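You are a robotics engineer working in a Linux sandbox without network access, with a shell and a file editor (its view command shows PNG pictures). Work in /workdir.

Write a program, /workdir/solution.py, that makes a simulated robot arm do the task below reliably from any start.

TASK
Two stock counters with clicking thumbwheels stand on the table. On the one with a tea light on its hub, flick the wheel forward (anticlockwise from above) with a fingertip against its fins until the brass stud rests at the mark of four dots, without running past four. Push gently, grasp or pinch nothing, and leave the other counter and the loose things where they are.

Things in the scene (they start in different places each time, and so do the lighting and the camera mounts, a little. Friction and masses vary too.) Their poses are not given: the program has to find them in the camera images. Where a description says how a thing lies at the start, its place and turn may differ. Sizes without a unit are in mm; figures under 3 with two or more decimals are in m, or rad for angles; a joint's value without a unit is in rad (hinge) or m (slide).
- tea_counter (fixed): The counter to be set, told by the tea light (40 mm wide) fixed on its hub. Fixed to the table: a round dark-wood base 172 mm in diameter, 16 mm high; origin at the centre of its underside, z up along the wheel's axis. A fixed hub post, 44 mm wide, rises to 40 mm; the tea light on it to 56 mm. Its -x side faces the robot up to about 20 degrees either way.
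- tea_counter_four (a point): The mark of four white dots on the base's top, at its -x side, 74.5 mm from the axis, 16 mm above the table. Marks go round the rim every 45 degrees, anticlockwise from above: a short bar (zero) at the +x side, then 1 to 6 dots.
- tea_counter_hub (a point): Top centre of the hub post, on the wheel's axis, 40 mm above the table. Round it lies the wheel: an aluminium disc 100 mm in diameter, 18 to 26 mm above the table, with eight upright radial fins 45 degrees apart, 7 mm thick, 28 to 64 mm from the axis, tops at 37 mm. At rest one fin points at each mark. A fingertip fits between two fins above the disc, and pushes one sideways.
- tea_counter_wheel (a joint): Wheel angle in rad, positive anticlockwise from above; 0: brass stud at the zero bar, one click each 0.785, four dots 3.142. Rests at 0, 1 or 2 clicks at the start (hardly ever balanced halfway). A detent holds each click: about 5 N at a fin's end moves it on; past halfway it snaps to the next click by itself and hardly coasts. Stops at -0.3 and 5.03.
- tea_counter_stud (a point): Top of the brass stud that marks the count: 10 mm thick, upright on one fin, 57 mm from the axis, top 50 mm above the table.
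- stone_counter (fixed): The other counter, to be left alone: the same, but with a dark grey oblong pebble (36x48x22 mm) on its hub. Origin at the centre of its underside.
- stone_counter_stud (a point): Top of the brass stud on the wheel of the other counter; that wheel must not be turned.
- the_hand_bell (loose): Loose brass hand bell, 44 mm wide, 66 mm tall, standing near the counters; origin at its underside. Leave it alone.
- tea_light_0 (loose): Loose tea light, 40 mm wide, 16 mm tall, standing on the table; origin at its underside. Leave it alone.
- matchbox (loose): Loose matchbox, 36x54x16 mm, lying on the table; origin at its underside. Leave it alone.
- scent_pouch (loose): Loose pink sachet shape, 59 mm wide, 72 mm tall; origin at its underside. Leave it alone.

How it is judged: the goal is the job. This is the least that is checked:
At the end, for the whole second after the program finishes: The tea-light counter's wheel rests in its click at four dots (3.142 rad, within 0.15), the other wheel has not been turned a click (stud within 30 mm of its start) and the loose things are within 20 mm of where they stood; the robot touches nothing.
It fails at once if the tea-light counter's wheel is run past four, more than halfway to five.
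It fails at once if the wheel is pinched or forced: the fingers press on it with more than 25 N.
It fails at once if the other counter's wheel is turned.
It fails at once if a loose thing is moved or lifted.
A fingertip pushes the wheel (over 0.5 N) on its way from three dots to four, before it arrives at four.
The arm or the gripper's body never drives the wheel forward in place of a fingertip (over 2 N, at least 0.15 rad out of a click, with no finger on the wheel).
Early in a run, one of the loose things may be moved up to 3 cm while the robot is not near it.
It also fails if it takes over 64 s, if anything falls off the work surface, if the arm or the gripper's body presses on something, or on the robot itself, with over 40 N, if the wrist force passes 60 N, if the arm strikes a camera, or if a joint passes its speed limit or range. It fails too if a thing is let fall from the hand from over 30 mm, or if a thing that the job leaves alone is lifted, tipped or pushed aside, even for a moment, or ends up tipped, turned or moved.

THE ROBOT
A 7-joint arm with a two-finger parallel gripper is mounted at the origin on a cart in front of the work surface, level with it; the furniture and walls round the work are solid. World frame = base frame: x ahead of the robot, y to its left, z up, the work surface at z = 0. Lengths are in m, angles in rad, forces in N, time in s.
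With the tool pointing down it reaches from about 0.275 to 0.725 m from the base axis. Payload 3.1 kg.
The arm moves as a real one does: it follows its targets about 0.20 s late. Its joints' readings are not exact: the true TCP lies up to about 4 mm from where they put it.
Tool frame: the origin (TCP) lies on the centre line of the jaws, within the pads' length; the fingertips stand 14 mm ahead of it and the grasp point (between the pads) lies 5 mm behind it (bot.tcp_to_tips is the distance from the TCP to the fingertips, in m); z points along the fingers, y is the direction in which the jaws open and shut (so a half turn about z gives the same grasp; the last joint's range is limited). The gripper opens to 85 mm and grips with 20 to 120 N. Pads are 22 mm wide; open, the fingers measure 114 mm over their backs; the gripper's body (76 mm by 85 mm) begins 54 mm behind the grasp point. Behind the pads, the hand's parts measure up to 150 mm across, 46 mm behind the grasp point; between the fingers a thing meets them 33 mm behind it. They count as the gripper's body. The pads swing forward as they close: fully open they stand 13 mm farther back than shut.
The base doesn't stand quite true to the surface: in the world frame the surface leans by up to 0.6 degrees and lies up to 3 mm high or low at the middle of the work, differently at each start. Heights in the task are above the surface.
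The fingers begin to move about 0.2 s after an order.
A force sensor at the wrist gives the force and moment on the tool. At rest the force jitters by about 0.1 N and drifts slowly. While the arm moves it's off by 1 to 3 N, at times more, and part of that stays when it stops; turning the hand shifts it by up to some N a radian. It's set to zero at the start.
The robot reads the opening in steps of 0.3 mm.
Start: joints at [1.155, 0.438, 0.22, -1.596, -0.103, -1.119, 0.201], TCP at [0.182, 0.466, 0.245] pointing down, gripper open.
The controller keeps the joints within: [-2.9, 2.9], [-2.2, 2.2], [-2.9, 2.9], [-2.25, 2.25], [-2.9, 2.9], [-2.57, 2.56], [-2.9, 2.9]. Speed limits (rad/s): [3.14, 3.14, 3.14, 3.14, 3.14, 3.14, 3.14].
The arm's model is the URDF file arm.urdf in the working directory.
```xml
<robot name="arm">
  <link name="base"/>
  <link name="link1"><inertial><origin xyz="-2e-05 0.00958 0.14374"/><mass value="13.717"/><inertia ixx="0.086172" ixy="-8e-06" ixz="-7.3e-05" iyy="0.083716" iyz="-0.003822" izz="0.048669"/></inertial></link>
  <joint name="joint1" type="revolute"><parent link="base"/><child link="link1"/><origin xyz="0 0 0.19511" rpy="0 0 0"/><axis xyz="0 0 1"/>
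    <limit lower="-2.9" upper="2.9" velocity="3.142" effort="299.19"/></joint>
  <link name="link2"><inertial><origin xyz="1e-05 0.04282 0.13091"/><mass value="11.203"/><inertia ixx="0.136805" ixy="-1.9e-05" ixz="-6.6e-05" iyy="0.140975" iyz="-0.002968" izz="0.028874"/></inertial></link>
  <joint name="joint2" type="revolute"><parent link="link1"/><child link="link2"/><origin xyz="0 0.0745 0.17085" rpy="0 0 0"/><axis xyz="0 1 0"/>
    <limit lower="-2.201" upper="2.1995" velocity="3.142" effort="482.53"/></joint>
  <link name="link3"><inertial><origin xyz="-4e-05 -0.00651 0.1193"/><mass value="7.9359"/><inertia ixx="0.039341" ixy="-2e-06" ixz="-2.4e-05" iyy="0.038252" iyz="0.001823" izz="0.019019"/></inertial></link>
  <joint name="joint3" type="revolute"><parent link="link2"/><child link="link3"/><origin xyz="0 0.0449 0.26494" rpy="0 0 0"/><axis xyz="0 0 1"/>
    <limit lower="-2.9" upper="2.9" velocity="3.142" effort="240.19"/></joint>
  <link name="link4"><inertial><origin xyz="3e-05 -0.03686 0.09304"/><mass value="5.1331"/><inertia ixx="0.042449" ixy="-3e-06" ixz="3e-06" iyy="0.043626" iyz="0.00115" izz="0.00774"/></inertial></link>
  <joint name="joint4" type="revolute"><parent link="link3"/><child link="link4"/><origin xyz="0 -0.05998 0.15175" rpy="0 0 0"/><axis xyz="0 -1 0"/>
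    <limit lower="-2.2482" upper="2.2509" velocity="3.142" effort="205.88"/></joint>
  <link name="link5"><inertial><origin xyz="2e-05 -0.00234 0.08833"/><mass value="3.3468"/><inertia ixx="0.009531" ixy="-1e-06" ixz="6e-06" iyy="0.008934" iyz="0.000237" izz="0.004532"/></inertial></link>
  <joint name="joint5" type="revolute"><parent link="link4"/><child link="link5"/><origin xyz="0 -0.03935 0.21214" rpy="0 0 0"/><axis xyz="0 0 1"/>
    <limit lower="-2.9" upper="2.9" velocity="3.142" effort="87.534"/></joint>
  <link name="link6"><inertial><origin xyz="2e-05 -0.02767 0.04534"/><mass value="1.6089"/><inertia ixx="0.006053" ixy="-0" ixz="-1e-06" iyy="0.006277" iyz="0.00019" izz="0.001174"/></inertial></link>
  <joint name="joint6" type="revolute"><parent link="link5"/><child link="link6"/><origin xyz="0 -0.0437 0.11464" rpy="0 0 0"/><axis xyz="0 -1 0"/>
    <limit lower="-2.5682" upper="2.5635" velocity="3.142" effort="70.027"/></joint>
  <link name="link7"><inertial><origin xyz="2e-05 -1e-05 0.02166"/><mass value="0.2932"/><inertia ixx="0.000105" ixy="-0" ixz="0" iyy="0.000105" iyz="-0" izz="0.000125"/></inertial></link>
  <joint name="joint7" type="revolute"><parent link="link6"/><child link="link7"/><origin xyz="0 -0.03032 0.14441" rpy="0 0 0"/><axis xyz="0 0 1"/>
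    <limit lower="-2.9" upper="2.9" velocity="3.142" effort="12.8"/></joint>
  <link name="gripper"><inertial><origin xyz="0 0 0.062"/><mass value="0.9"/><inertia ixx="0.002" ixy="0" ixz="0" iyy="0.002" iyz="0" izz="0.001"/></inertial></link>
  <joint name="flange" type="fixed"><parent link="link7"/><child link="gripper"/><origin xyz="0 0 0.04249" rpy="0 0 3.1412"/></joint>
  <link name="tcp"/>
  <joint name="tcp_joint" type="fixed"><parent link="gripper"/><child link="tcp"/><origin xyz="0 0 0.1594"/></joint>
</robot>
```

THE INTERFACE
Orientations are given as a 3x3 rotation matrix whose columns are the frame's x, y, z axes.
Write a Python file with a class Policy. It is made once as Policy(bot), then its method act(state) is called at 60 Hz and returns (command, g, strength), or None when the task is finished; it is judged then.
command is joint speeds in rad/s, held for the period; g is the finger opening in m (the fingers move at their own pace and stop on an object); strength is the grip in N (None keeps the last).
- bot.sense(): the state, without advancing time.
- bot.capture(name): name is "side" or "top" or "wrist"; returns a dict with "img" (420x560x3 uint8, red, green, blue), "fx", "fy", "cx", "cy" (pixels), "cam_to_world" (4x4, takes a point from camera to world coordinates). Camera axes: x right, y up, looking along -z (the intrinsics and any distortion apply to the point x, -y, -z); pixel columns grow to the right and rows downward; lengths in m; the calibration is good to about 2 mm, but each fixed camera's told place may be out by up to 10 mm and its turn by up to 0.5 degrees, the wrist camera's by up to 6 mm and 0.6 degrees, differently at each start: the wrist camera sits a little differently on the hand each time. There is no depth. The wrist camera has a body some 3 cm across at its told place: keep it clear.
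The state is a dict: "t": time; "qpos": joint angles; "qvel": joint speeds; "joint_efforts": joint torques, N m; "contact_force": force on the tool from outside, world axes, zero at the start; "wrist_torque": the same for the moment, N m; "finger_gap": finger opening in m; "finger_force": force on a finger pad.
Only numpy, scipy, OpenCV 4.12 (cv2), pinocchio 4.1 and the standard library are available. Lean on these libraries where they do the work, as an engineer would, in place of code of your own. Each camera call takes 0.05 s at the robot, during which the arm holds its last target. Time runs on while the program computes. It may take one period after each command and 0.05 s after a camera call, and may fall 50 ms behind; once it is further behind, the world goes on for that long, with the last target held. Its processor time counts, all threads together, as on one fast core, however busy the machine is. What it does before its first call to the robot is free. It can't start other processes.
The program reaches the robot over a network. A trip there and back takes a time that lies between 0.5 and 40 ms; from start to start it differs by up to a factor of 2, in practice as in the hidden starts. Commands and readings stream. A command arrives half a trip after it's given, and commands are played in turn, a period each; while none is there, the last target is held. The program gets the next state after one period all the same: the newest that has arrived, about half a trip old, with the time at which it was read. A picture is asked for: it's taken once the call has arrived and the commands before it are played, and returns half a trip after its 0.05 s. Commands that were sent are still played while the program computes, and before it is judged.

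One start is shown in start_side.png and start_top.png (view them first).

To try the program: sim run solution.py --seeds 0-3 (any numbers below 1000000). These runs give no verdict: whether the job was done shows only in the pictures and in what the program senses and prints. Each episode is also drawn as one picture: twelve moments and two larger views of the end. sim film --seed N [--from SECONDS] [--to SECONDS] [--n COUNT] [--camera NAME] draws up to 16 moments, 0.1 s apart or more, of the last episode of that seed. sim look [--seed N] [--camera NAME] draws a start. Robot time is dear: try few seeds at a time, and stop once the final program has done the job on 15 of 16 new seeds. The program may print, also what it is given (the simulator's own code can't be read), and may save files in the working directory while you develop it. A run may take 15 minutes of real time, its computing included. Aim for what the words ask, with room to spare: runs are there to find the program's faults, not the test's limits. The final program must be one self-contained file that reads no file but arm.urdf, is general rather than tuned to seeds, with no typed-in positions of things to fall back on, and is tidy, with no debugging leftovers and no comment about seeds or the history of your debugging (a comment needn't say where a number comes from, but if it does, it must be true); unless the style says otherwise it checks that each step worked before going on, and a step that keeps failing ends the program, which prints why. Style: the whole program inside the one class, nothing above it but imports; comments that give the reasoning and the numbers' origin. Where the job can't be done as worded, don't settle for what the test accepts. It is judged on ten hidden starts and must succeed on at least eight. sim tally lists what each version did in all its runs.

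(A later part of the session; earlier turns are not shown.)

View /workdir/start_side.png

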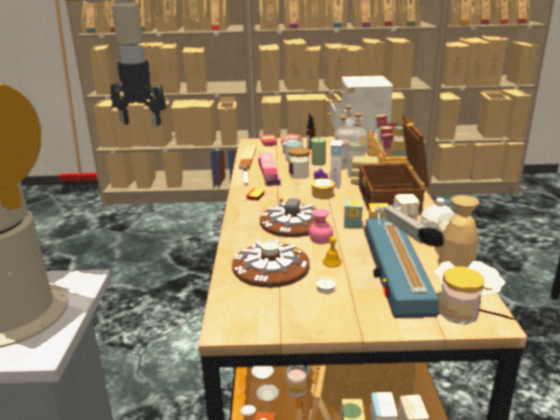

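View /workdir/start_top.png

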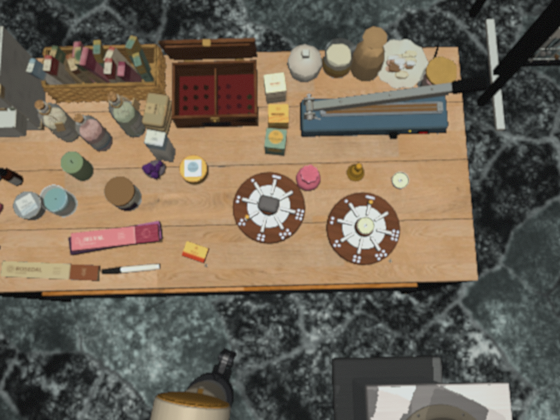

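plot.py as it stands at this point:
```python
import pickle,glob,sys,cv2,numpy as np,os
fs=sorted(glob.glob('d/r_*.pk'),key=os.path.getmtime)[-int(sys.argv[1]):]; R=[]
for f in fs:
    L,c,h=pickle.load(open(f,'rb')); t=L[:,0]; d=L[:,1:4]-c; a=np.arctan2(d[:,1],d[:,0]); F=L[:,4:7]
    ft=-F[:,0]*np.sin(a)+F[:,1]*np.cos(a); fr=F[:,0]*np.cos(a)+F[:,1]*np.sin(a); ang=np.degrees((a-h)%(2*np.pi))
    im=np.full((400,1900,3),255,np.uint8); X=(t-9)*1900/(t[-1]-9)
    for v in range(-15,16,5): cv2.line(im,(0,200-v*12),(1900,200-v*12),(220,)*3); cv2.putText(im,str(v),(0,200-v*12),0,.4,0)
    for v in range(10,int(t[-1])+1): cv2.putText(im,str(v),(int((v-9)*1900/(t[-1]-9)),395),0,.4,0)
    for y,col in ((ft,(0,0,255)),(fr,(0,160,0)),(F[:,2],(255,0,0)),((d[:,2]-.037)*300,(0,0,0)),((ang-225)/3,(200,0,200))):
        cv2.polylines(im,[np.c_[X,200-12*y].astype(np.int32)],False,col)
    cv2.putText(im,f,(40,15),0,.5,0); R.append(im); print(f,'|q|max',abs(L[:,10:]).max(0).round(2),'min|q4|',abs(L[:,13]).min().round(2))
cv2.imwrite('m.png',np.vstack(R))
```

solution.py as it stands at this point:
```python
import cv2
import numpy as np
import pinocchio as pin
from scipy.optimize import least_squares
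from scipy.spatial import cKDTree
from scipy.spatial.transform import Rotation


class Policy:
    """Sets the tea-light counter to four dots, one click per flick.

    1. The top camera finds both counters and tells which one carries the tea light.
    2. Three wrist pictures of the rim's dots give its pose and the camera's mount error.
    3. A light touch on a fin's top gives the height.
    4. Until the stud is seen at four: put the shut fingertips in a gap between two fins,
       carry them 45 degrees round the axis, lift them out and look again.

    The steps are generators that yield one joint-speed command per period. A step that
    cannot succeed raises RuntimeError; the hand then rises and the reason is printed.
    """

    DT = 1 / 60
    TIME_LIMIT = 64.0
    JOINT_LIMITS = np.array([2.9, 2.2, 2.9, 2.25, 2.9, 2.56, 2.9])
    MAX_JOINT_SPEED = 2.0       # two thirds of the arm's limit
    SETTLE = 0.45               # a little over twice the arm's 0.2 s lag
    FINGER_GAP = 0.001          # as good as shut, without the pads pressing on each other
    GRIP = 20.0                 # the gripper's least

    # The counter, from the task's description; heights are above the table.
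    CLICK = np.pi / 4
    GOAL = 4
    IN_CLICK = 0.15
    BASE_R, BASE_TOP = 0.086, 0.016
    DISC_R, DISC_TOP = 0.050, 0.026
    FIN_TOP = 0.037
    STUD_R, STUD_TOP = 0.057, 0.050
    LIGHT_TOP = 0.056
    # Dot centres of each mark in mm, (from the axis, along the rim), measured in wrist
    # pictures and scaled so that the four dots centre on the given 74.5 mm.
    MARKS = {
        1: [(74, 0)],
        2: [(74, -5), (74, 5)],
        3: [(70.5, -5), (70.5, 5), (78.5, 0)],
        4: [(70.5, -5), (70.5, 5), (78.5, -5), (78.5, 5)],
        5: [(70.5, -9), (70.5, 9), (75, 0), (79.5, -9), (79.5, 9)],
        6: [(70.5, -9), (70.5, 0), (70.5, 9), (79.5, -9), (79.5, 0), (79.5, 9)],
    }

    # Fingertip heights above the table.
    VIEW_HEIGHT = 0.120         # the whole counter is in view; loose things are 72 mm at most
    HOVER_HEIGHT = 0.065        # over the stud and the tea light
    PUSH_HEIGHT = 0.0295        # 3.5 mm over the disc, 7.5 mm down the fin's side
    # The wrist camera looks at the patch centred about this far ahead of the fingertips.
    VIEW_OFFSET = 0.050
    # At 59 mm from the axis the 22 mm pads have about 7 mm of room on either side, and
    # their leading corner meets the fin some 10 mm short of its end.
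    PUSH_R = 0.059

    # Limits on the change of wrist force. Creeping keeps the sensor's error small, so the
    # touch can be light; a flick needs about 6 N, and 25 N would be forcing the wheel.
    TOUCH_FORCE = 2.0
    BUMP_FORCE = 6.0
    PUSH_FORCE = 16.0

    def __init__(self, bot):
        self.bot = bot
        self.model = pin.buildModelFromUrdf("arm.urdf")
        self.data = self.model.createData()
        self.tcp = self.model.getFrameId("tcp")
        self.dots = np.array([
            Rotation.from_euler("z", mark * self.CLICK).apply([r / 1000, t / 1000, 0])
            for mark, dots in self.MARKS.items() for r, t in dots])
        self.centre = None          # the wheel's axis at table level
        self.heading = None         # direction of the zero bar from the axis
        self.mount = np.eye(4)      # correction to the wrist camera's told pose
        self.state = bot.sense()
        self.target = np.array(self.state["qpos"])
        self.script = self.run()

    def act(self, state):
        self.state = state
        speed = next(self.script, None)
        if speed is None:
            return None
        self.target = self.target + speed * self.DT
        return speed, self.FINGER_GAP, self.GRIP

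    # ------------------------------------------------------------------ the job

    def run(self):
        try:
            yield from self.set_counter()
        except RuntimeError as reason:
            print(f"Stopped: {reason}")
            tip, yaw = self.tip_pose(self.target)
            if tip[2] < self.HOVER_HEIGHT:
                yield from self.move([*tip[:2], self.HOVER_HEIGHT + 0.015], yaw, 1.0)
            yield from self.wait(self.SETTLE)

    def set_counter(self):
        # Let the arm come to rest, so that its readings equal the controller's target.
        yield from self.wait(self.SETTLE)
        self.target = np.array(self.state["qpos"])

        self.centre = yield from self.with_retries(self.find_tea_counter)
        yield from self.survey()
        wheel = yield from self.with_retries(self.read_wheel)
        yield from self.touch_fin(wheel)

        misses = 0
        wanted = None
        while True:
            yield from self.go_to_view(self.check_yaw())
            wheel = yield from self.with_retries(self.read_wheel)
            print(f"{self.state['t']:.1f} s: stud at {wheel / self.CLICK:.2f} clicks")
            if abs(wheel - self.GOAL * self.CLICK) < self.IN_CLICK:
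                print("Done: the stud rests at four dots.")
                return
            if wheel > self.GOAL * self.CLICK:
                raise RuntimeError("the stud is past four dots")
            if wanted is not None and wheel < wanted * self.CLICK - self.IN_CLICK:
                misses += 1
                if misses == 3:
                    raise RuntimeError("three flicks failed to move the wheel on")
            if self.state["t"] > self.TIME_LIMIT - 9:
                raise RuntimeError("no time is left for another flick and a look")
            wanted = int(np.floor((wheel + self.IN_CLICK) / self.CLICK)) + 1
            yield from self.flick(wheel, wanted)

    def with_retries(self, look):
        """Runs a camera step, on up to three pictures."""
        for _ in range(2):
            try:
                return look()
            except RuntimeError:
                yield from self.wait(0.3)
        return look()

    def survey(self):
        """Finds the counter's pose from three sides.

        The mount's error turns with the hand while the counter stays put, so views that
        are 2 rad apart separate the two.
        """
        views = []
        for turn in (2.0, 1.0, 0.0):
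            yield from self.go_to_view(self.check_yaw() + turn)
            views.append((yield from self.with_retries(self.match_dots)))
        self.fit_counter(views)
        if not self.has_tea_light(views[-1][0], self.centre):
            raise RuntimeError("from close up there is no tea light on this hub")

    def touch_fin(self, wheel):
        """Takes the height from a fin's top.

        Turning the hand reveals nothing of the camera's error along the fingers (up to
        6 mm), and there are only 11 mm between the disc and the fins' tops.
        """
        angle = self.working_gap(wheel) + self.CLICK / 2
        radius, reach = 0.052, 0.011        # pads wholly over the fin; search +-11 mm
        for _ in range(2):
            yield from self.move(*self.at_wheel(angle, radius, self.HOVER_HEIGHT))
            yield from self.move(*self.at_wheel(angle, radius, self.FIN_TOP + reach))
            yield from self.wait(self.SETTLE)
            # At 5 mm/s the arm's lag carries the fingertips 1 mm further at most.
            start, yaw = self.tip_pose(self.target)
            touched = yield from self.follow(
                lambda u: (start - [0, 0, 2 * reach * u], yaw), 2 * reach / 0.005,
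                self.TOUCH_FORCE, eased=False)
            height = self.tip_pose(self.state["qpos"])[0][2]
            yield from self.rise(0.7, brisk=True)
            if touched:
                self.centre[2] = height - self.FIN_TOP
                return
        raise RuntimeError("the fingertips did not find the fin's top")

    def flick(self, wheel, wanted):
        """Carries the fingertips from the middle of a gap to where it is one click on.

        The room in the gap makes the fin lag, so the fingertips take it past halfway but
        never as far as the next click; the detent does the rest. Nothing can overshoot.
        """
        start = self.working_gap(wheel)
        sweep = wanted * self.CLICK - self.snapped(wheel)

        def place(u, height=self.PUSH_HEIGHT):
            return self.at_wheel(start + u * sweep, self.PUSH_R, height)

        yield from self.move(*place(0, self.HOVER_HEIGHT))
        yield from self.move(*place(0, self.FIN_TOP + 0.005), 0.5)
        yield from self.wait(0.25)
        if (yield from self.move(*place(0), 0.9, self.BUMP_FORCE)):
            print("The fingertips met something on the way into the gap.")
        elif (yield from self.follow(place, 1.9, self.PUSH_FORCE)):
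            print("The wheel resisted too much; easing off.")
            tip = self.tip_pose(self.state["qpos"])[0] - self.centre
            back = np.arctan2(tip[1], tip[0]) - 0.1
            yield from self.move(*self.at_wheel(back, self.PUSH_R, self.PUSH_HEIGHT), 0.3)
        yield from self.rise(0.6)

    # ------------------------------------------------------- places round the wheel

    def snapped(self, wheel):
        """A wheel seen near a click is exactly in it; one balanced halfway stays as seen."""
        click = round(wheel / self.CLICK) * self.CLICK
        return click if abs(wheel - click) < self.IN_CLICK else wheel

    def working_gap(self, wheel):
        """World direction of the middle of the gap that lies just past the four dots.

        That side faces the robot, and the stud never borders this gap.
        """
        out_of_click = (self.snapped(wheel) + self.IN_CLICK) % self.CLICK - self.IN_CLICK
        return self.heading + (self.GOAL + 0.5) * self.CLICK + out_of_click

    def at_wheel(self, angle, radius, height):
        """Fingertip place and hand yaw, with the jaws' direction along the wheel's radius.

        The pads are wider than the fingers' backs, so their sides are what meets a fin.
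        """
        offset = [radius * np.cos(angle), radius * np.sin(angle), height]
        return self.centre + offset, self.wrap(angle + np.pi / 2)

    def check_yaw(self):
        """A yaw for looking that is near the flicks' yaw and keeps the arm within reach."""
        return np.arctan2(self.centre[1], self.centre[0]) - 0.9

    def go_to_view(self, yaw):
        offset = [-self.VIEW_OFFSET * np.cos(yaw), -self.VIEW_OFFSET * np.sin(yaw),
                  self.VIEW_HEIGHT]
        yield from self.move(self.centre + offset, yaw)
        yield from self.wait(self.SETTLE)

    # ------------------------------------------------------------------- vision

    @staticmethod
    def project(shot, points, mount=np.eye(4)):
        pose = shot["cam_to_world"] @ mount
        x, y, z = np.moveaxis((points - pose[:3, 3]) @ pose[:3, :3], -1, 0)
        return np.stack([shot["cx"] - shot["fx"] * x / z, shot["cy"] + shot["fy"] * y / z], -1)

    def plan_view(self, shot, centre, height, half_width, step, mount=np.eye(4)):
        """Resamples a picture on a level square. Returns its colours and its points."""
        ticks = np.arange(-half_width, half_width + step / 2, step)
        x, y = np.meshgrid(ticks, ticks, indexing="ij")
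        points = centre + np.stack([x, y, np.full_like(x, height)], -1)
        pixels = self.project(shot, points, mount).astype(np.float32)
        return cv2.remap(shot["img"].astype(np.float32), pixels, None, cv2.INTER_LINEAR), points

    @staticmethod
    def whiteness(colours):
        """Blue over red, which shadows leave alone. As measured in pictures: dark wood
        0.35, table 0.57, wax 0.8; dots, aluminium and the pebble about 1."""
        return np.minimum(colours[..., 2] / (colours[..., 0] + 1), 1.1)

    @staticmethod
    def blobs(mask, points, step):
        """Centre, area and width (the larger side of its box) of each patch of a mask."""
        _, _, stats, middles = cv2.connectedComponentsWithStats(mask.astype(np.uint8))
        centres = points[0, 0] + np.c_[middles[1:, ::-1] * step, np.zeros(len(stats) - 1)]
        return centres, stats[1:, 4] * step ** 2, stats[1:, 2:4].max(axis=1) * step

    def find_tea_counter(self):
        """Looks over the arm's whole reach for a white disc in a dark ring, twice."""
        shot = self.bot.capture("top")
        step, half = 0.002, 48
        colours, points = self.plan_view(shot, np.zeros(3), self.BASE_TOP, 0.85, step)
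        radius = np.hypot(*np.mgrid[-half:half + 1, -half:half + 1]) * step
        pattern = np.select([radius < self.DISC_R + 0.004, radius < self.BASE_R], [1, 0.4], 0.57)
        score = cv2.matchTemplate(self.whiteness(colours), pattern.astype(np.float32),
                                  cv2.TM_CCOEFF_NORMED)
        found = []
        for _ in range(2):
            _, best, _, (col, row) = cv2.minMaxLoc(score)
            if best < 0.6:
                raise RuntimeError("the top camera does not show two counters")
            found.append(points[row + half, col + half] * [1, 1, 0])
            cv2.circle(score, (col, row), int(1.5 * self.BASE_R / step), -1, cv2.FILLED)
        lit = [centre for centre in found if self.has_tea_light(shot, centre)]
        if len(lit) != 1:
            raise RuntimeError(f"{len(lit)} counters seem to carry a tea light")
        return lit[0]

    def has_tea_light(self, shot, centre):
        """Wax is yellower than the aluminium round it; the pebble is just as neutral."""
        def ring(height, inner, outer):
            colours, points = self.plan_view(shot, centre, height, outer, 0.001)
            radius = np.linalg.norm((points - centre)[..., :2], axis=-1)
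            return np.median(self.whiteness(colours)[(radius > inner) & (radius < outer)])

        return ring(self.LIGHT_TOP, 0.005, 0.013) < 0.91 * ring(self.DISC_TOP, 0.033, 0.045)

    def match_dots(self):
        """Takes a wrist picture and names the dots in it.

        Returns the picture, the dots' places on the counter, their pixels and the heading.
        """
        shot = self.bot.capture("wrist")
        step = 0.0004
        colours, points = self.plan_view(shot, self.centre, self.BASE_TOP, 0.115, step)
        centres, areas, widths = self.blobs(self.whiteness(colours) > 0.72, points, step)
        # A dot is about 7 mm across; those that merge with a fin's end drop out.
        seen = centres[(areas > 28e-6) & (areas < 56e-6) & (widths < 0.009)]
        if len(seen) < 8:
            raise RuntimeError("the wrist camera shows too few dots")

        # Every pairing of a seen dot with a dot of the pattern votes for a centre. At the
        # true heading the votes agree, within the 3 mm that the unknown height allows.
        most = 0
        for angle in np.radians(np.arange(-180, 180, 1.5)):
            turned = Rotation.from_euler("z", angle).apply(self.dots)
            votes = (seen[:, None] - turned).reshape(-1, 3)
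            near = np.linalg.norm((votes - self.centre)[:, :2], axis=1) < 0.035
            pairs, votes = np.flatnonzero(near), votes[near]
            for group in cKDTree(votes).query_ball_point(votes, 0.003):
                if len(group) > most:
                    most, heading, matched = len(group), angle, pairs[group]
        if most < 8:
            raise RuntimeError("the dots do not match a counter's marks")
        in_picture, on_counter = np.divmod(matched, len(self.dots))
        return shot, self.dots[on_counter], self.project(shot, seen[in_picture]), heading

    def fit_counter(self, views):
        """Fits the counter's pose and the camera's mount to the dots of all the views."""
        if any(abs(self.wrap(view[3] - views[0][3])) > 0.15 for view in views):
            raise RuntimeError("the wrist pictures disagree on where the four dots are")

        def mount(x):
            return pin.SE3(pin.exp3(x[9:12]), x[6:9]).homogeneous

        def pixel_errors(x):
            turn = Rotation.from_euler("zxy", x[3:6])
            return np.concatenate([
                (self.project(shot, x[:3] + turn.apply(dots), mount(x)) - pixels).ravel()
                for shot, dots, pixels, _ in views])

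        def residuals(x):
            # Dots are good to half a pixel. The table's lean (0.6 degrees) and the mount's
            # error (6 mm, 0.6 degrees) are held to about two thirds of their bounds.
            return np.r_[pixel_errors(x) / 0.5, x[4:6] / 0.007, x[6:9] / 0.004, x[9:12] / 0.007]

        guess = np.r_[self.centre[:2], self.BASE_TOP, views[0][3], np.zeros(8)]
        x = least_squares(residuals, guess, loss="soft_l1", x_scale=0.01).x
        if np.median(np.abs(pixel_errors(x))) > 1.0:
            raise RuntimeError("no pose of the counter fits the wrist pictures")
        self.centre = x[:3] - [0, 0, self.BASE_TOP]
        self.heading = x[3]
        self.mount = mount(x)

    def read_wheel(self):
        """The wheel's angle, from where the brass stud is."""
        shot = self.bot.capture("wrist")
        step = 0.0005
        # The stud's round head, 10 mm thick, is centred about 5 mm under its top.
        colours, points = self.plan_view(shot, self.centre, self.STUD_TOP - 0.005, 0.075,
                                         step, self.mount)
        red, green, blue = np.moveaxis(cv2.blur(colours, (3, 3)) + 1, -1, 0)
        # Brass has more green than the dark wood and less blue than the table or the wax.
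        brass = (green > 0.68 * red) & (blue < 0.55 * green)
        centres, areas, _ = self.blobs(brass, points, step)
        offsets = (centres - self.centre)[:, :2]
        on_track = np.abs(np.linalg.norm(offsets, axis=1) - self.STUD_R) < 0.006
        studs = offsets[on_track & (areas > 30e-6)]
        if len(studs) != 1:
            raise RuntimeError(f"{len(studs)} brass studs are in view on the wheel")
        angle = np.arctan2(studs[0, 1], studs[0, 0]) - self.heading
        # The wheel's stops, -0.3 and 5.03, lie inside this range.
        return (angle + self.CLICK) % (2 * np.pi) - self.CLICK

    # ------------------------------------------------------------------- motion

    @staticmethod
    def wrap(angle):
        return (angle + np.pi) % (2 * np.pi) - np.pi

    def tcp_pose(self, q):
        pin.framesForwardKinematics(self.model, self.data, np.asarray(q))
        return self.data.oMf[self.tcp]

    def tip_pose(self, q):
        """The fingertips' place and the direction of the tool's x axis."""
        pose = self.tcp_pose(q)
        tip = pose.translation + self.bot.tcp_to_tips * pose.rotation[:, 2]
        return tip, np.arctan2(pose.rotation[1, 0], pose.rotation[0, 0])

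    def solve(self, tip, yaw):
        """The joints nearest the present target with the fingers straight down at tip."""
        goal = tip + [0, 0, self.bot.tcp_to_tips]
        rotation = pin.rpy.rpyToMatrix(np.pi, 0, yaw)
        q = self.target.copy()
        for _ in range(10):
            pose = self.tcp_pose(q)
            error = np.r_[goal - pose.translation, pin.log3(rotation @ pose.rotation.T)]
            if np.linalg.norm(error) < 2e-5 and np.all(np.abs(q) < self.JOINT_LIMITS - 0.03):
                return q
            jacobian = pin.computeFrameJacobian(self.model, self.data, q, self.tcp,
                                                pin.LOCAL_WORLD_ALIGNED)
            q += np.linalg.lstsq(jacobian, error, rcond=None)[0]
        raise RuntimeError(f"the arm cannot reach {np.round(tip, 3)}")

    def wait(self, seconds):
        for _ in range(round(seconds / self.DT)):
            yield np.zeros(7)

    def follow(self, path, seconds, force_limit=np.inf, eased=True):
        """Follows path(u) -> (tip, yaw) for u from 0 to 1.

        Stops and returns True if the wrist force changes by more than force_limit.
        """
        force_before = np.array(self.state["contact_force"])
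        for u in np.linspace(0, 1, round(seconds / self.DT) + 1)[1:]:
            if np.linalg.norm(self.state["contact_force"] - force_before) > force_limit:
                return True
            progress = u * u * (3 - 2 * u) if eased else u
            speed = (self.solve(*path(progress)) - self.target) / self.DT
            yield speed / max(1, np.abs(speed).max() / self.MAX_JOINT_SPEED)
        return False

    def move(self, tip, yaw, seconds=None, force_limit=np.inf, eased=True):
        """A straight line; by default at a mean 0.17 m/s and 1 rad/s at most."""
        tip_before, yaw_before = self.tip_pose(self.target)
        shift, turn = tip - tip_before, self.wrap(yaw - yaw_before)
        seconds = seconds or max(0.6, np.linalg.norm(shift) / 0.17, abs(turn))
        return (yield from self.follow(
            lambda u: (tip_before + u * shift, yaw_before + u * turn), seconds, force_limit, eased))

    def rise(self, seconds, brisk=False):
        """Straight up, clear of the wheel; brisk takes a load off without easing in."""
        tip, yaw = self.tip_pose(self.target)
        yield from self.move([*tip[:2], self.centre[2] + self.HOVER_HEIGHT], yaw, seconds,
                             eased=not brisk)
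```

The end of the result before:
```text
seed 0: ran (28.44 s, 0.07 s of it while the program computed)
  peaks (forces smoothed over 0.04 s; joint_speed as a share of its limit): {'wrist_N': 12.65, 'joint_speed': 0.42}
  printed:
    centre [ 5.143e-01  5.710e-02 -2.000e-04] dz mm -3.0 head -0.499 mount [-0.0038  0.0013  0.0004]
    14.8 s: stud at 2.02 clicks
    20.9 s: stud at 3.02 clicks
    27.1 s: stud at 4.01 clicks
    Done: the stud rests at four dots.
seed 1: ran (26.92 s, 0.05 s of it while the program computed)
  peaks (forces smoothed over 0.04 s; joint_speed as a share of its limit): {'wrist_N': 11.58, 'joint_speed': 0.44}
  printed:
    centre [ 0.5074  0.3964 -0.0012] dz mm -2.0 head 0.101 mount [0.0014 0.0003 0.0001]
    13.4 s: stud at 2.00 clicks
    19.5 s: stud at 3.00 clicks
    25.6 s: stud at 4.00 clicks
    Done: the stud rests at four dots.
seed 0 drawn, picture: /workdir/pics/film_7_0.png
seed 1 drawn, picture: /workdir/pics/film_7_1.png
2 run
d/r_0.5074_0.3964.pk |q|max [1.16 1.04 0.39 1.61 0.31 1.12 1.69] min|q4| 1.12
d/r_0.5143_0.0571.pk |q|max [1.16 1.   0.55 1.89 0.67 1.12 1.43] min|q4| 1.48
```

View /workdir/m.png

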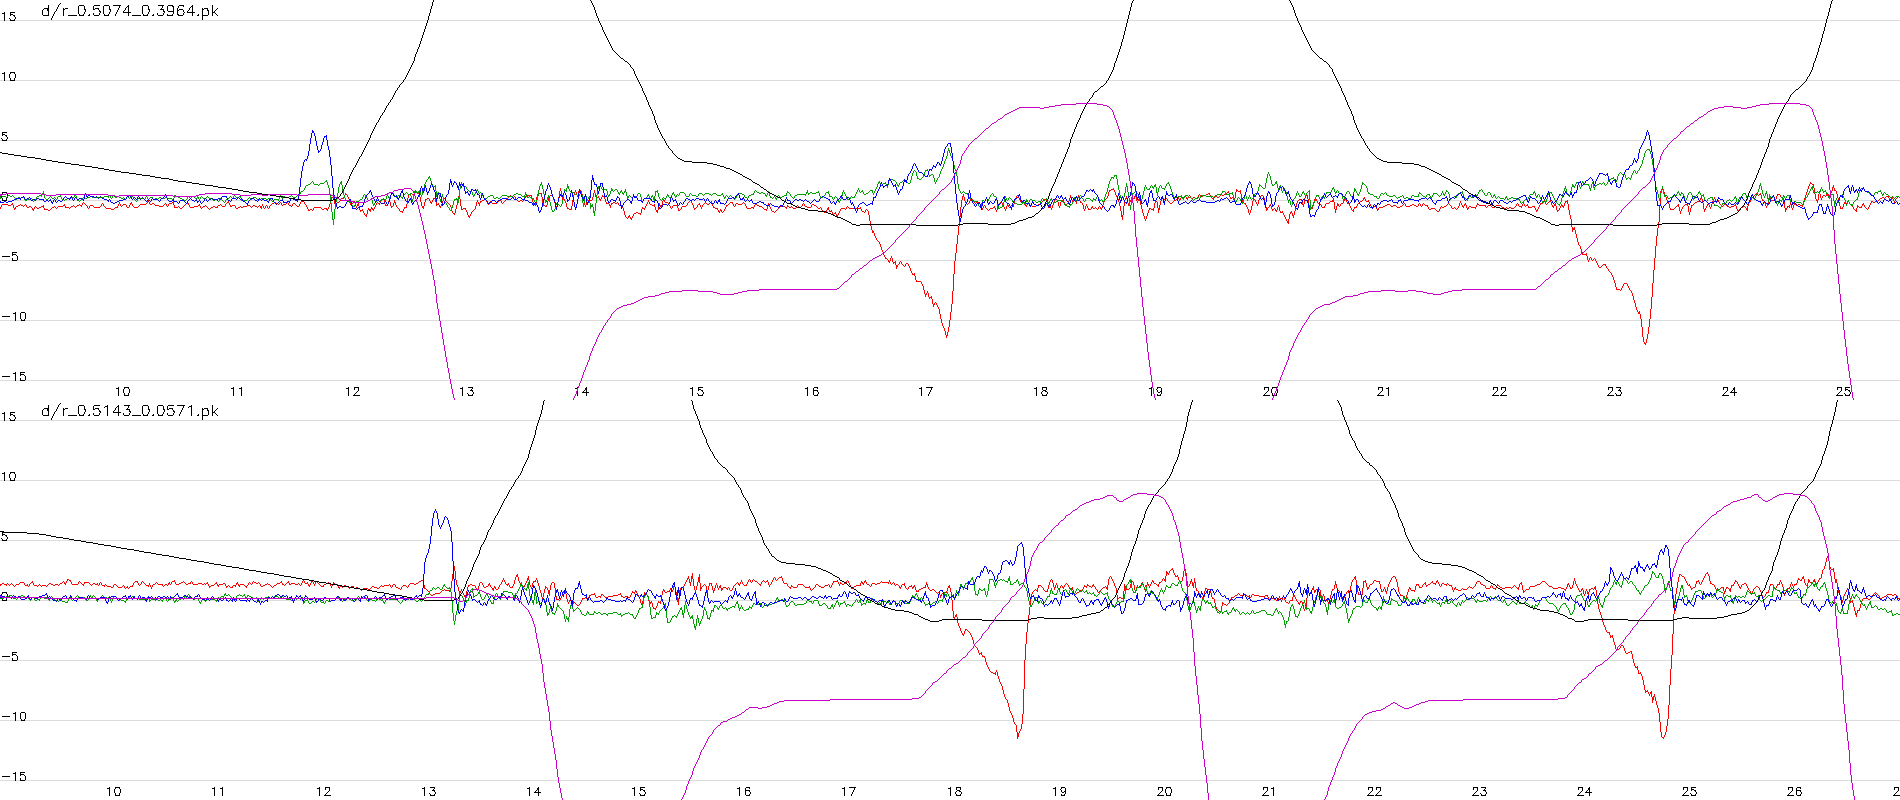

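```bash
cd /workdir; python -c "
import pickle,numpy as np
np.set_printoptions(precision=1,suppress=True,linewidth=170)
L,c,h=pickle.load(open('d/r_0.5143_0.0571.pk','rb'))
def pol(p):
    d=p-c; return np.array([np.hypot(*d[:2])*1e3,np.degrees((np.arctan2(d[1],d[0])-h)%(2*np.pi)),d[2]*1e3])
for l in np.r_[L[:40:4],L[(L[:,0]>12.6)&(L[:,0]<13.4)][::4],L[(L[:,0]>15.5)&(L[:,0]<20)][::5]]: print(round(l[0],2),pol(l[1:4]),pol(l[7:10]),l[4:7])
"; sim film --seed 0 --from 17.4 --to 19.6 --n 12 --camera wrist
```

```text
0.0 [525.6 158.1 226. ] [525.6 158.1 226. ] [0. 0. 0.]
0.07 [525.4 158.1 226.1] [525.6 158.1 226. ] [ 0.6 -0.1  0.1]
0.13 [525.6 158.1 226. ] [525.6 158.1 226. ] [-0.2 -0.2  0.1]
0.2 [525.4 158.1 226.1] [525.6 158.1 226. ] [ 0.  -0.1  0. ]
0.27 [525.6 158.1 226. ] [525.6 158.1 226. ] [-0.1 -0.2 -0.1]
0.33 [525.5 158.1 226.1] [525.6 158.1 226. ] [0. 0. 0.]
0.4 [525.5 158.1 226. ] [525.6 158.1 226. ] [-0.  -0.1  0.2]
0.6 [525.5 158.1 226. ] [525.4 158.1 226. ] [-0.  -0.2  0. ]
0.67 [525.5 158.1 226. ] [524.1 158.2 225.7] [ 0.  -0.   0.1]
0.73 [526.  158.1 225.9] [521.5 158.2 225.3] [-0.4  0.2 -0.4]
12.61 [ 46.1 225.5  39.1] [ 52.  225.   33.7] [ 0.3 -1.   0.2]
12.68 [ 46.1 225.5  38.8] [ 52.  225.   33.3] [ 0.3 -1.2  0. ]
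12.74 [ 46.1 225.5  38.5] [ 52. 225.  33.] [ 0.4 -1.2  0.4]
12.81 [ 46.1 225.5  38.1] [ 52.  225.   32.7] [ 0.6 -0.7  0.2]
12.88 [ 46.1 225.5  37.8] [ 52.  225.   32.3] [ 0.2 -1.   0.2]
12.94 [ 46.1 225.5  37.5] [ 52. 225.  32.] [ 0.4 -1.3  0.2]
13.01 [ 46.1 225.5  37.1] [ 52.  225.   31.7] [ 0.6 -1.5  0.3]
13.08 [ 46.1 225.5  37. ] [ 52.  225.   34.2] [-0.3 -0.8  4.1]
13.14 [ 46.1 225.6  36.9] [ 52.  225.   37.6] [-0.7 -0.8  7.6]
13.21 [ 46.1 225.6  36.9] [ 52.  225.   41.1] [-0.7 -1.   6.3]
13.28 [ 46.1 225.6  36.9] [ 52.  225.   44.6] [-0.8 -1.   6.2]
13.34 [ 46.6 225.1  37.2] [ 52. 225.  48.] [ 1.3 -0.9 -0. ]
15.52 [ 47.4 177.   98.1] [ 56.5 198.3  72.2] [-0.7 -1.3  0.2]
15.6 [ 48.3 182.6  90.6] [ 58.1 201.   67.6] [ 1.1 -2.1  0.3]
15.68 [ 49.5 187.6  83.8] [ 58.9 202.4  65.2] [ 1.1 -1.6 -0.7]
15.77 [ 50.8 191.5  78.3] [ 59.  202.5  64.4] [ 0.5 -1.5 -0. ]
15.85 [ 51.7 194.   74.7] [ 59.  202.5  61. ] [ 0.1 -1.3 -0.2]
15.93 [ 51.6 195.1  72.5] [ 59.  202.5  55.8] [ 0.5 -1.2  0.2]
16.02 [ 52.  196.1  69.1] [ 59.  202.5  50.1] [-0.2 -1.5  0.3]
16.1 [ 52.6 197.5  64.6] [ 59.  202.5  45.2] [ 0.5 -1.3  0.3]
16.18 [ 53.1 198.1  59.2] [ 59.  202.5  42.3] [ 0.1 -1.6  0.7]
16.27 [ 53.9 198.1  53.2] [ 59.  202.5  42. ] [ 0.3 -1.7 -0.2]
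16.35 [ 54.2 198.9  49.2] [ 59.  202.5  42. ] [ 0.  -1.6 -0.3]
16.43 [ 54.  199.6  47.6] [ 59.  202.5  42. ] [-0.3 -1.9 -0. ]
16.52 [ 53.6 199.9  47.1] [ 59.  202.5  41.9] [ 0.1 -1.   0.3]
16.6 [ 53.5 199.9  46.9] [ 59.  202.5  41.3] [ 0.1 -1.3  0.2]
16.68 [ 53.5 199.9  46.6] [ 59.  202.5  40.2] [-0.1 -1.1  0. ]
16.77 [ 53.5 200.   46. ] [ 59.  202.5  38.8] [-0.1 -1.3  0.1]
16.85 [ 53.6 200.   45.1] [ 59.  202.5  37.1] [ 0.2 -1.2  0.3]
16.93 [ 53.6 200.   43.7] [ 59.  202.5  35.4] [ 0.5 -1.6  0.1]
17.02 [ 53.7 200.   42.2] [ 59.  202.5  33.7] [ 0.1 -1.3  0.3]
17.1 [ 53.7 200.1  40.5] [ 59.  202.5  32.1] [ 0.4 -1.1  0.5]
17.18 [ 53.7 200.1  38.9] [ 59.  202.5  30.8] [-0.2 -1.1  0.2]
17.27 [ 53.7 200.1  37.3] [ 59.  202.5  29.9] [ 0.  -1.4  0.2]
17.35 [ 53.7 200.1  35.9] [ 59.  202.5  29.5] [ 0.1 -1.4 -0.2]
17.43 [ 53.7 200.1  34.8] [ 59.  202.7  29.5] [-0.  -1.5 -0.3]
17.52 [ 53.7 200.1  34.2] [ 59.  203.3  29.5] [-0.  -1.2 -0.2]
17.6 [ 53.6 200.1  33.9] [ 59.  204.4  29.5] [-0.  -1.3 -0.3]
17.68 [ 53.8 200.3  33.3] [ 59.  205.8  29.5] [-0.5 -0.9  0.2]
17.77 [ 54.4 201.   32.2] [ 59.  207.6  29.5] [-0.3 -0.9 -0.2]
17.85 [ 55.2 203.4  31. ] [ 59.  209.8  29.5] [ 0.3 -0.8 -0.7]
17.93 [ 55.  205.3  31.2] [ 59.  212.1  29.5] [ 0.  -0.7  0.7]
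18.02 [ 54.6 207.4  31.6] [ 59.  214.7  29.5] [-0.6 -0.9 -0.4]
18.1 [ 54.7 209.1  31.6] [ 59.  217.4  29.5] [-0.8  1.2  0.5]
18.18 [ 54.8 211.   31.5] [ 59.  220.3  29.5] [-1.5  2.4  0.9]
18.27 [ 54.9 213.5  31.5] [ 59.  223.2  29.5] [-1.4  3.7  1.3]
18.35 [ 54.9 216.3  31.4] [ 59.  226.2  29.5] [-1.4  4.6  2.3]
18.43 [ 54.9 219.1  31.4] [ 59.  229.1  29.5] [-2.8  5.6  2.4]
18.52 [ 55.  222.   31.4] [ 59.  232.   29.5] [-3.3  6.4  2.3]
18.6 [ 55.  224.7  31.3] [ 59.  234.8  29.5] [-4.4  8.2  3. ]
18.68 [ 55.2 227.1  31.2] [ 59.  237.4  29.5] [-5.3 10.4  4.5]
18.77 [ 54.9 231.1  31.4] [ 59.  239.8  29.5] [-2.   2.4  1.5]
18.85 [ 54.7 237.4  32. ] [ 59.  242.   29.5] [ 0.2 -0.9 -0. ]
18.93 [ 55.  240.2  32. ] [ 59.  243.8  29.5] [ 0.6 -0.5 -0.5]
19.02 [ 55.1 242.6  31.9] [ 59.  245.4  29.5] [ 0.5 -1.6 -0.3]
19.1 [ 55.2 244.8  32. ] [ 59.  246.5  29.5] [ 0.4 -1.2  0.2]
19.18 [ 55.3 246.7  32. ] [ 59.  247.2  29.5] [-0.2 -1.2  0.5]
19.27 [ 55.2 248.3  32.3] [ 59.  247.5  29.5] [-0.2 -1.1 -0.2]
19.35 [ 54.8 249.5  32.9] [ 59.  247.5  31.4] [ 0.4 -1.3 -0.5]
19.43 [ 54.6 250.1  33.5] [ 59.  247.5  36.2] [ 0.3 -0.8  0. ]
19.52 [ 54.1 250.8  34.8] [ 59.  247.5  42.9] [ 0.4 -1.2  0.2]
19.6 [ 53.6 250.7  37.8] [ 59.  247.5  50.2] [ 1.3 -0.6 -0.6]
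19.68 [ 55.4 249.8  42.8] [ 59.  247.5  57.1] [ 0.2 -0.  -1. ]
19.77 [ 57.2 251.1  50. ] [ 59.  247.5  62.4] [ 0.3 -1.9  0.1]
19.85 [ 55.9 251.6  57.5] [ 59.  247.5  64.9] [ 0.1 -1.6 -0.4]
19.93 [ 54.7 251.4  63.5] [ 57.2 245.8  66.9] [ 0.4 -1.1  0.3]
picture: /workdir/pics/part_0_0.png
```

```bash
cd /workdir; python - <<'E'
s=open('solution.py').read()
s=s.replace('''        # Let the arm come to rest, so that its readings equal the controller's target.
        yield from self.wait(self.SETTLE)
        self.target = np.array(self.state["qpos"])

        self.centre = yield from self.with_retries(self.find_tea_counter)
''','''        self.centre = yield from self.with_retries(self.find_tea_counter)

        # The first joint readings can lie several mrad from the controller's own target.
        # Once the arm has moved and come to rest they agree, so take the target from there.
        yield from self.go_to_view(self.check_yaw() + self.SURVEY_TURNS[0])
        yield from self.wait(self.SETTLE)
        self.target = np.array(self.state["qpos"])

''')
s=s.replace("for turn in (2.0, 1.0, 0.0):","for turn in self.SURVEY_TURNS:")
s=s.replace("    VIEW_OFFSET = 0.050\n","    VIEW_OFFSET = 0.050\n    SURVEY_TURNS = (2.0, 1.0, 0.0)\n")
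s=s.replace("self.follow(place, 1.9,","self.follow(place, 3.0,")
open('solution.py','w').write(s)
E
cat solution.py tail.txt > dbg.py; sim run dbg.py --seeds 0,2,3; python plot.py 3;python -c "
import pickle,numpy as np,glob,os
np.set_printoptions(precision=1,suppress=True,linewidth=170)
L,c,h=pickle.load(open(max(glob.glob('d/r_*'),key=os.path.getmtime),'rb'))
def pol(p):
    d=p-c; return np.array([np.hypot(*d[:2])*1e3,np.degrees((np.arctan2(d[1],d[0])-h)%(2*np.pi)),d[2]*1e3])
for l in L[-420:-100:8]: print(round(l[0],2),pol(l[1:4]),pol(l[7:10]),l[4:7])
"
```

View /workdir/m.png

```text
seed 0: ran (30.79 s, 0.06 s of it while the program computed)
  peaks (forces smoothed over 0.04 s; joint_speed as a share of its limit): {'wrist_N': 9.74, 'joint_speed': 0.42}
  printed:
    centre [ 5.144e-01  5.710e-02 -2.000e-04] dz mm -3.0 head -0.499 mount [-0.0037  0.0013  0.0003]
    14.9 s: stud at 2.02 clicks
    22.2 s: stud at 3.02 clicks
    29.4 s: stud at 4.01 clicks
    Done: the stud rests at four dots.
seed 2: ran (36.78 s)
  peaks (forces smoothed over 0.04 s; joint_speed as a share of its limit): {'wrist_N': 10.12, 'joint_speed': 0.43}
  printed:
    centre [ 0.5586  0.1045 -0.004 ] dz mm -0.9 head -0.193 mount [-0.0033  0.0026  0.0007]
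    14.4 s: stud at 1.00 clicks
    21.4 s: stud at 2.00 clicks
    28.4 s: stud at 3.00 clicks
    35.4 s: stud at 4.01 clicks
    Done: the stud rests at four dots.
seed 3: ran (45.48 s)
  peaks (forces smoothed over 0.04 s; joint_speed as a share of its limit): {'wrist_N': 9.72, 'joint_speed': 0.43}
  printed:
    centre [ 0.4993  0.3584 -0.0048] dz mm -3.9 head -0.214 mount [-0.0017 -0.0014 -0.0005]
    14.2 s: stud at -0.02 clicks
    21.7 s: stud at 1.00 clicks
    29.2 s: stud at 2.02 clicks
    36.6 s: stud at 3.02 clicks
    44.1 s: stud at 4.01 clicks
    Done: the stud rests at four dots.
seed 0 drawn, picture: /workdir/pics/film_10_0.png
seed 2 drawn, picture: /workdir/pics/film_10_2.png
seed 3 drawn, picture: /workdir/pics/film_10_3.png
3 run
d/r_0.5144_0.0571.pk |q|max [1.16 1.01 0.55 1.89 0.67 1.12 1.43] min|q4| 1.49
d/r_0.5586_0.1045.pk |q|max [1.16 1.02 0.43 1.8  0.5  1.12 1.32] min|q4| 1.31
d/r_0.4993_0.3584.pk |q|max [1.16 1.07 0.36 1.63 0.4  1.12 1.93] min|q4| 1.25
37.14 [ 50.2 177.8 118.2] [ 51.9 186.6 100.4] [ 1.1 -0.6 -0.2]
37.28 [ 50.5 180.3 111. ] [ 53.4 191.4  90.7] [0.6 0.3 0.3]
37.41 [ 51.2 184.  102.1] [ 55.2 195.8  81.1] [1.5 0.3 0.7]
37.54 [ 52.9 188.7  92.1] [ 57.1 199.3  72.9] [ 0.2 -0.3  0.9]
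37.67 [ 54.6 192.7  83. ] [ 58.4 201.6  67.2] [ 0.9 -0.2  0.6]
37.81 [ 56.2 195.8  75.6] [ 59.  202.5  65. ] [ 0.2 -0.1  0.5]
37.94 [ 57.1 197.6  71.1] [ 59.  202.5  61. ] [ 0.2 -0.3 -0.4]
38.08 [ 56.9 198.5  67.6] [ 59.  202.5  52.4] [ 0.6 -0.1  0.4]
38.21 [ 58.3 200.4  58.9] [ 59.  202.5  44.4] [ 0.8 -0.3 -0. ]
38.34 [ 58.8 202.   50. ] [ 59.  202.5  42. ] [-0.5  0.1 -0.6]
38.48 [ 59.5 202.1  44.3] [ 59.  202.5  42. ] [ 0.4 -0.2 -0.3]
38.61 [ 59.7 201.1  42.9] [ 59.  202.5  41.9] [-0.1 -0.4 -0.1]
38.74 [ 59.  201.8  42.6] [ 59.  202.5  40.7] [-0.1 -0.4 -0.4]
38.88 [ 58.9 202.3  41.7] [ 59.  202.5  38.4] [-0.3 -0.4  0.1]
39.01 [ 58.9 202.4  39.8] [ 59.  202.5  35.8] [-0.2 -0.6  0.1]
39.14 [ 59.  202.5  37.3] [ 59.  202.5  33.1] [ 0.3 -0.6  0.1]
39.28 [ 59.  202.6  34.6] [ 59.  202.5  30.8] [ 0.1 -0.  -0.1]
39.41 [ 59.  202.6  32.1] [ 59.  202.5  29.6] [ 0.  -0.  -0.1]
39.54 [ 59.1 202.6  30.3] [ 59.  202.6  29.5] [-0.  -0.2 -0.1]
39.67 [ 59.  202.6  29.7] [ 59.  203.2  29.5] [-0.2 -0.2  0.2]
39.81 [ 59.3 202.7  29.2] [ 59.  204.2  29.5] [-0.5 -0.3  0.1]
39.94 [ 60.1 203.2  28. ] [ 59.  205.6  29.5] [-0.  -0.2 -0.1]
40.08 [ 60.6 205.3  26.6] [ 59.  207.4  29.5] [ 0.  -0.3 -0.5]
40.21 [ 60.3 207.   27.1] [ 59.  209.5  29.5] [-0.3 -0.4  0.1]
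40.34 [ 59.4 208.5  28.7] [ 59.  211.9  29.5] [ 0.1 -0.1  0. ]
40.48 [ 59.4 210.1  29. ] [ 59.  214.5  29.5] [-0.7  1.6 -0.8]
40.61 [ 59.5 211.8  29. ] [ 59.  217.3  29.5] [-3.2  2.5 -1.2]
40.74 [ 59.5 214.2  29. ] [ 59.  220.2  29.5] [-3.   3.2 -0.7]
40.88 [ 59.6 216.9  29. ] [ 59.  223.1  29.5] [-3.   3.7  0.2]
41.01 [ 59.6 219.5  29. ] [ 59.  226.1  29.5] [-3.8  4.1 -0.3]
41.14 [ 59.7 222.3  29. ] [ 59.  229.1  29.5] [-4.3  4.2  0.5]
41.28 [ 59.7 224.9  29. ] [ 59.  232.   29.5] [-5.1  4.3  1.1]
41.41 [ 59.8 227.4  28.9] [ 59.  234.8  29.5] [-7.6  4.9  1.6]
41.54 [ 59.7 230.6  29. ] [ 59.  237.5  29.5] [-4.7  3.5  0.1]
41.68 [ 59.2 236.5  29.6] [ 59.  239.9  29.5] [-0.3 -0.7 -0.7]
41.81 [ 59.2 238.9  29.6] [ 59.  242.1  29.5] [ 0.2 -0.8 -0.3]
41.94 [ 59.2 241.1  29.5] [ 59.  244.   29.5] [ 0.2 -0.1  0.2]
42.08 [ 59.1 243.   29.5] [ 59.  245.5  29.5] [ 0.1 -0.4  0.2]
42.21 [ 59.1 244.6  29.5] [ 59.  246.6  29.5] [-0.2 -0.3 -0.4]
42.34 [ 59.1 246.   29.5] [ 59.  247.3  29.5] [-0.2 -0.1 -0.2]
```

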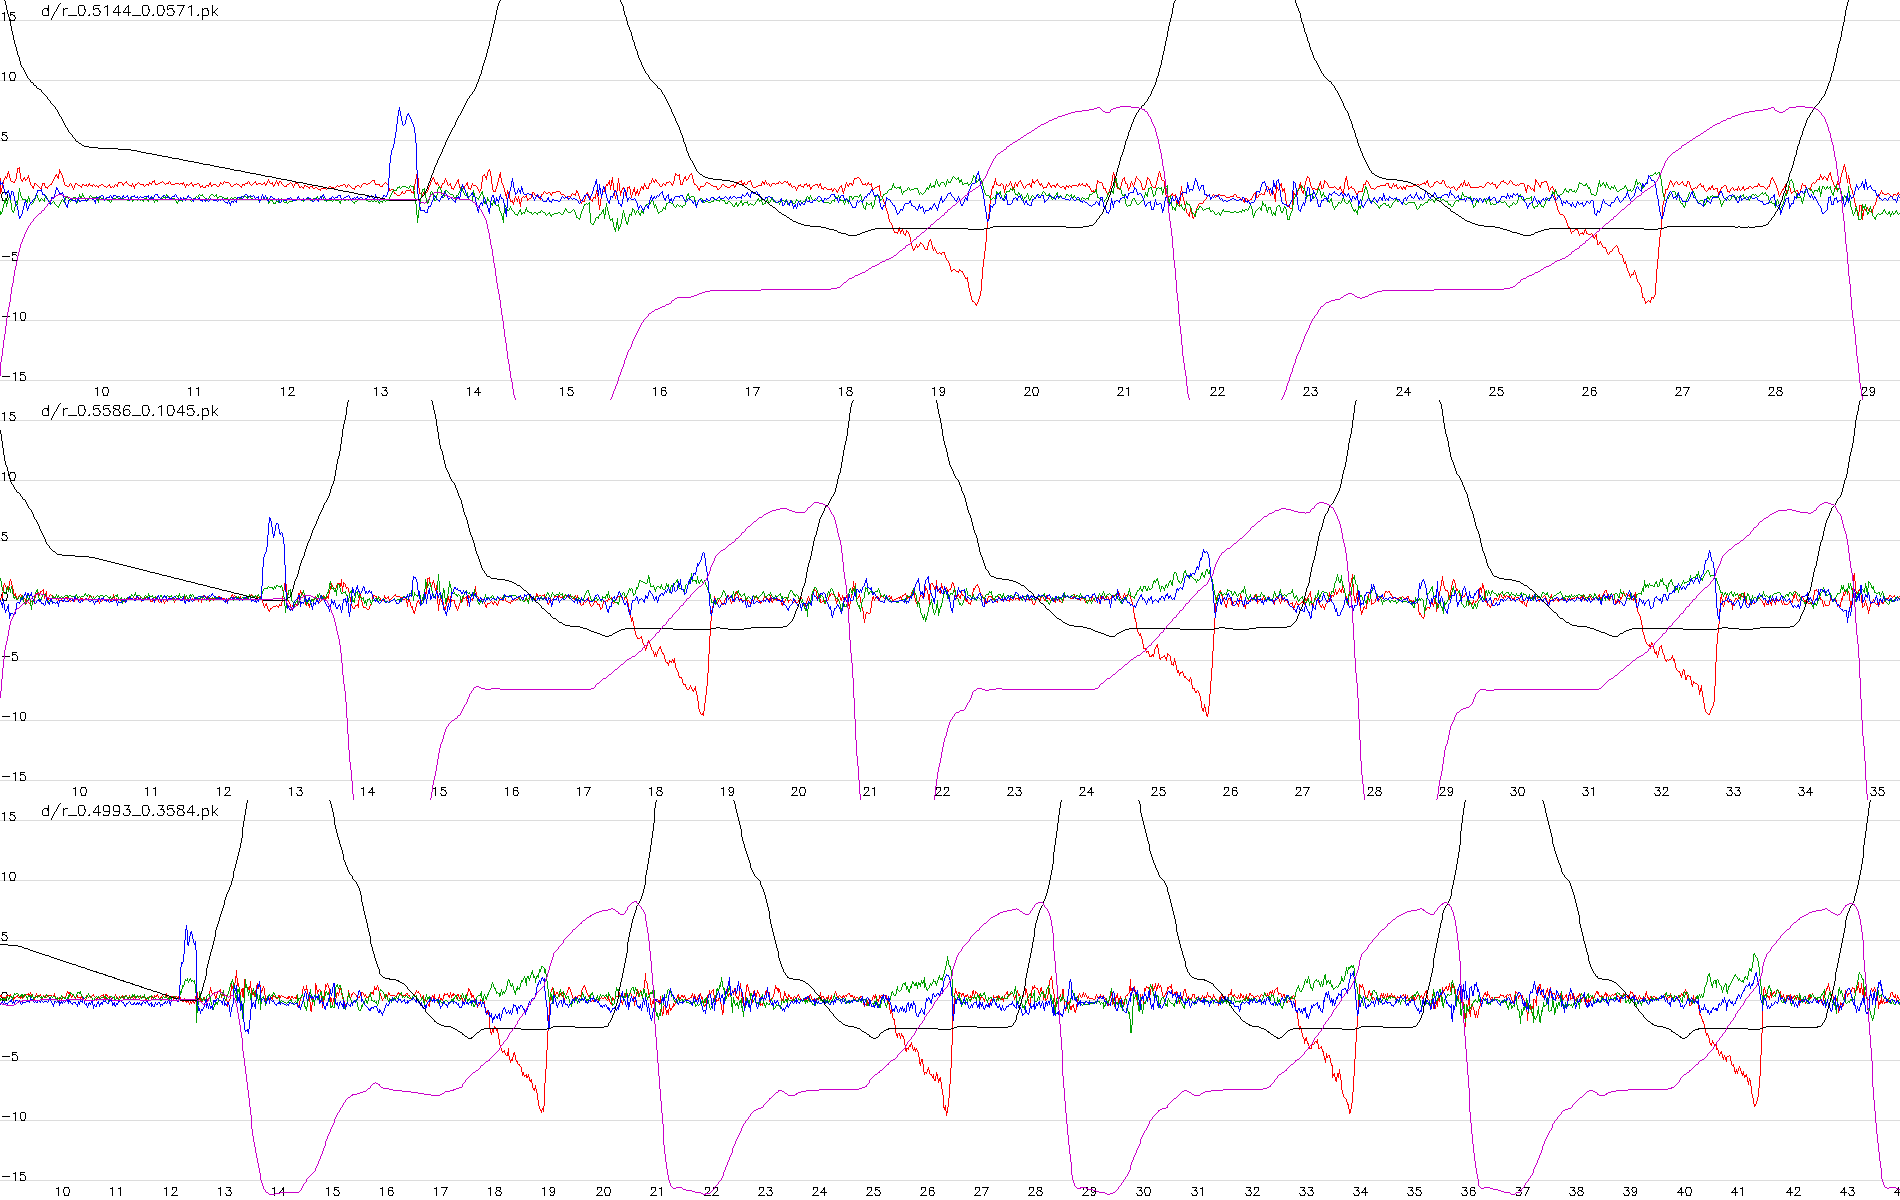

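```bash
cd /workdir; python - <<'E'
s=open('solution.py').read()
def rep(a,b):
    global s
    assert a in s,a
    s=s.replace(a,b)
rep("PUSH_HEIGHT = 0.0295        # 3.5 mm over the disc, 7.5 mm down the fin's side","PUSH_HEIGHT = 0.030         # 4 mm over the disc, 7 mm down the fin's side")
rep("touch can be light; a flick needs about 6 N, and 25 N would be forcing the wheel.","touch can be light. A flick was measured to peak near 10 N; 25 N would be forcing it.")
rep("PUSH_FORCE = 16.0","PUSH_FORCE = 17.0")
rep("carries the fingertips 1 mm further at most.","carries the fingertips only about 1 mm further.")
rep("    SURVEY_TURNS = (2.0, 1.0, 0.0)\n","    SURVEY_TURNS = (2.0, 1.0, 0.0)      # the hand's yaws, from the yaw for checking\n")
rep('''                    raise RuntimeError("three flicks failed to move the wheel on")
            if self.state["t"] > self.TIME_LIMIT - 9:
''','''                    raise RuntimeError("three flicks failed to move the wheel on")
                # The height has the least room for error, so take it afresh.
                yield from self.touch_fin(wheel)
            if self.state["t"] > self.TIME_LIMIT - 9:       # a flick and a look take 7.5 s
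''')
rep("""        never as far as the next click; the detent does the rest. Nothing can overshoot.
""","""        never as far as the next click; the detent does the rest. The stroke takes 3 s
        because a faster one meets more resistance.
""")
rep("""        never as far as the next click; the detent does the rest. The stroke takes 3 s
        because a faster one meets more resistance.
""","""        never as far as the next click; the detent does the rest. The stroke is slow (3 s),
        which keeps it gentle and gives the force limit time to act.
""")
open('solution.py','w').write(s)
E
cat solution.py > dbg.py; cat >> dbg.py <<'E'

Base=Policy
class Policy(Base):
    n=0
    def touch_fin(s,w):
        yield from super().touch_fin(w); print('z',s.centre[2])
        if s.n==0: s.centre[2]+=.009
        s.n+=1
E
sim run dbg.py --seeds 1; sim run solution.py --seeds 100-103
```

```text
seed 1: ran (42.76 s)
  peaks (forces smoothed over 0.04 s; joint_speed as a share of its limit): {'wrist_N': 10.06, 'joint_speed': 0.44}
  printed:
    z -0.001201337206807325
    13.5 s: stud at 1.97 clicks
    20.7 s: stud at 1.98 clicks
    z -0.001195588667404629
    34.2 s: stud at 2.99 clicks
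    41.4 s: stud at 4.00 clicks
    Done: the stud rests at four dots.
seed 1 drawn, picture: /workdir/pics/film_11_1.png
1 run
seed 100: ran (2.51 s)
  peaks (forces smoothed over 0.04 s; joint_speed as a share of its limit): {'wrist_N': 0.23, 'joint_speed': 0.0}
  printed:
    Stopped: 0 counters seem to carry a tea light
seed 101: ran (2.6 s, 0.07 s of it while the program computed)
  peaks (forces smoothed over 0.04 s; joint_speed as a share of its limit): {'wrist_N': 0.42, 'joint_speed': 0.0}
  printed:
    Stopped: 0 counters seem to carry a tea light
seed 102: ran (8.44 s, 0.06 s of it while the program computed)
  peaks (forces smoothed over 0.04 s; joint_speed as a share of its limit): {'wrist_N': 0.69, 'joint_speed': 0.42}
  printed:
    Stopped: the dots do not match a counter's marks
seed 103: ran (2.54 s)
  peaks (forces smoothed over 0.04 s; joint_speed as a share of its limit): {'wrist_N': 0.22, 'joint_speed': 0.0}
  printed:
    Stopped: 0 counters seem to carry a tea light
seed 100 drawn, picture: /workdir/pics/film_15_100.png
seed 101 drawn, picture: /workdir/pics/film_15_101.png
seed 102 drawn, picture: /workdir/pics/film_15_102.png
seed 103 drawn, picture: /workdir/pics/film_15_103.png
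4 run
```

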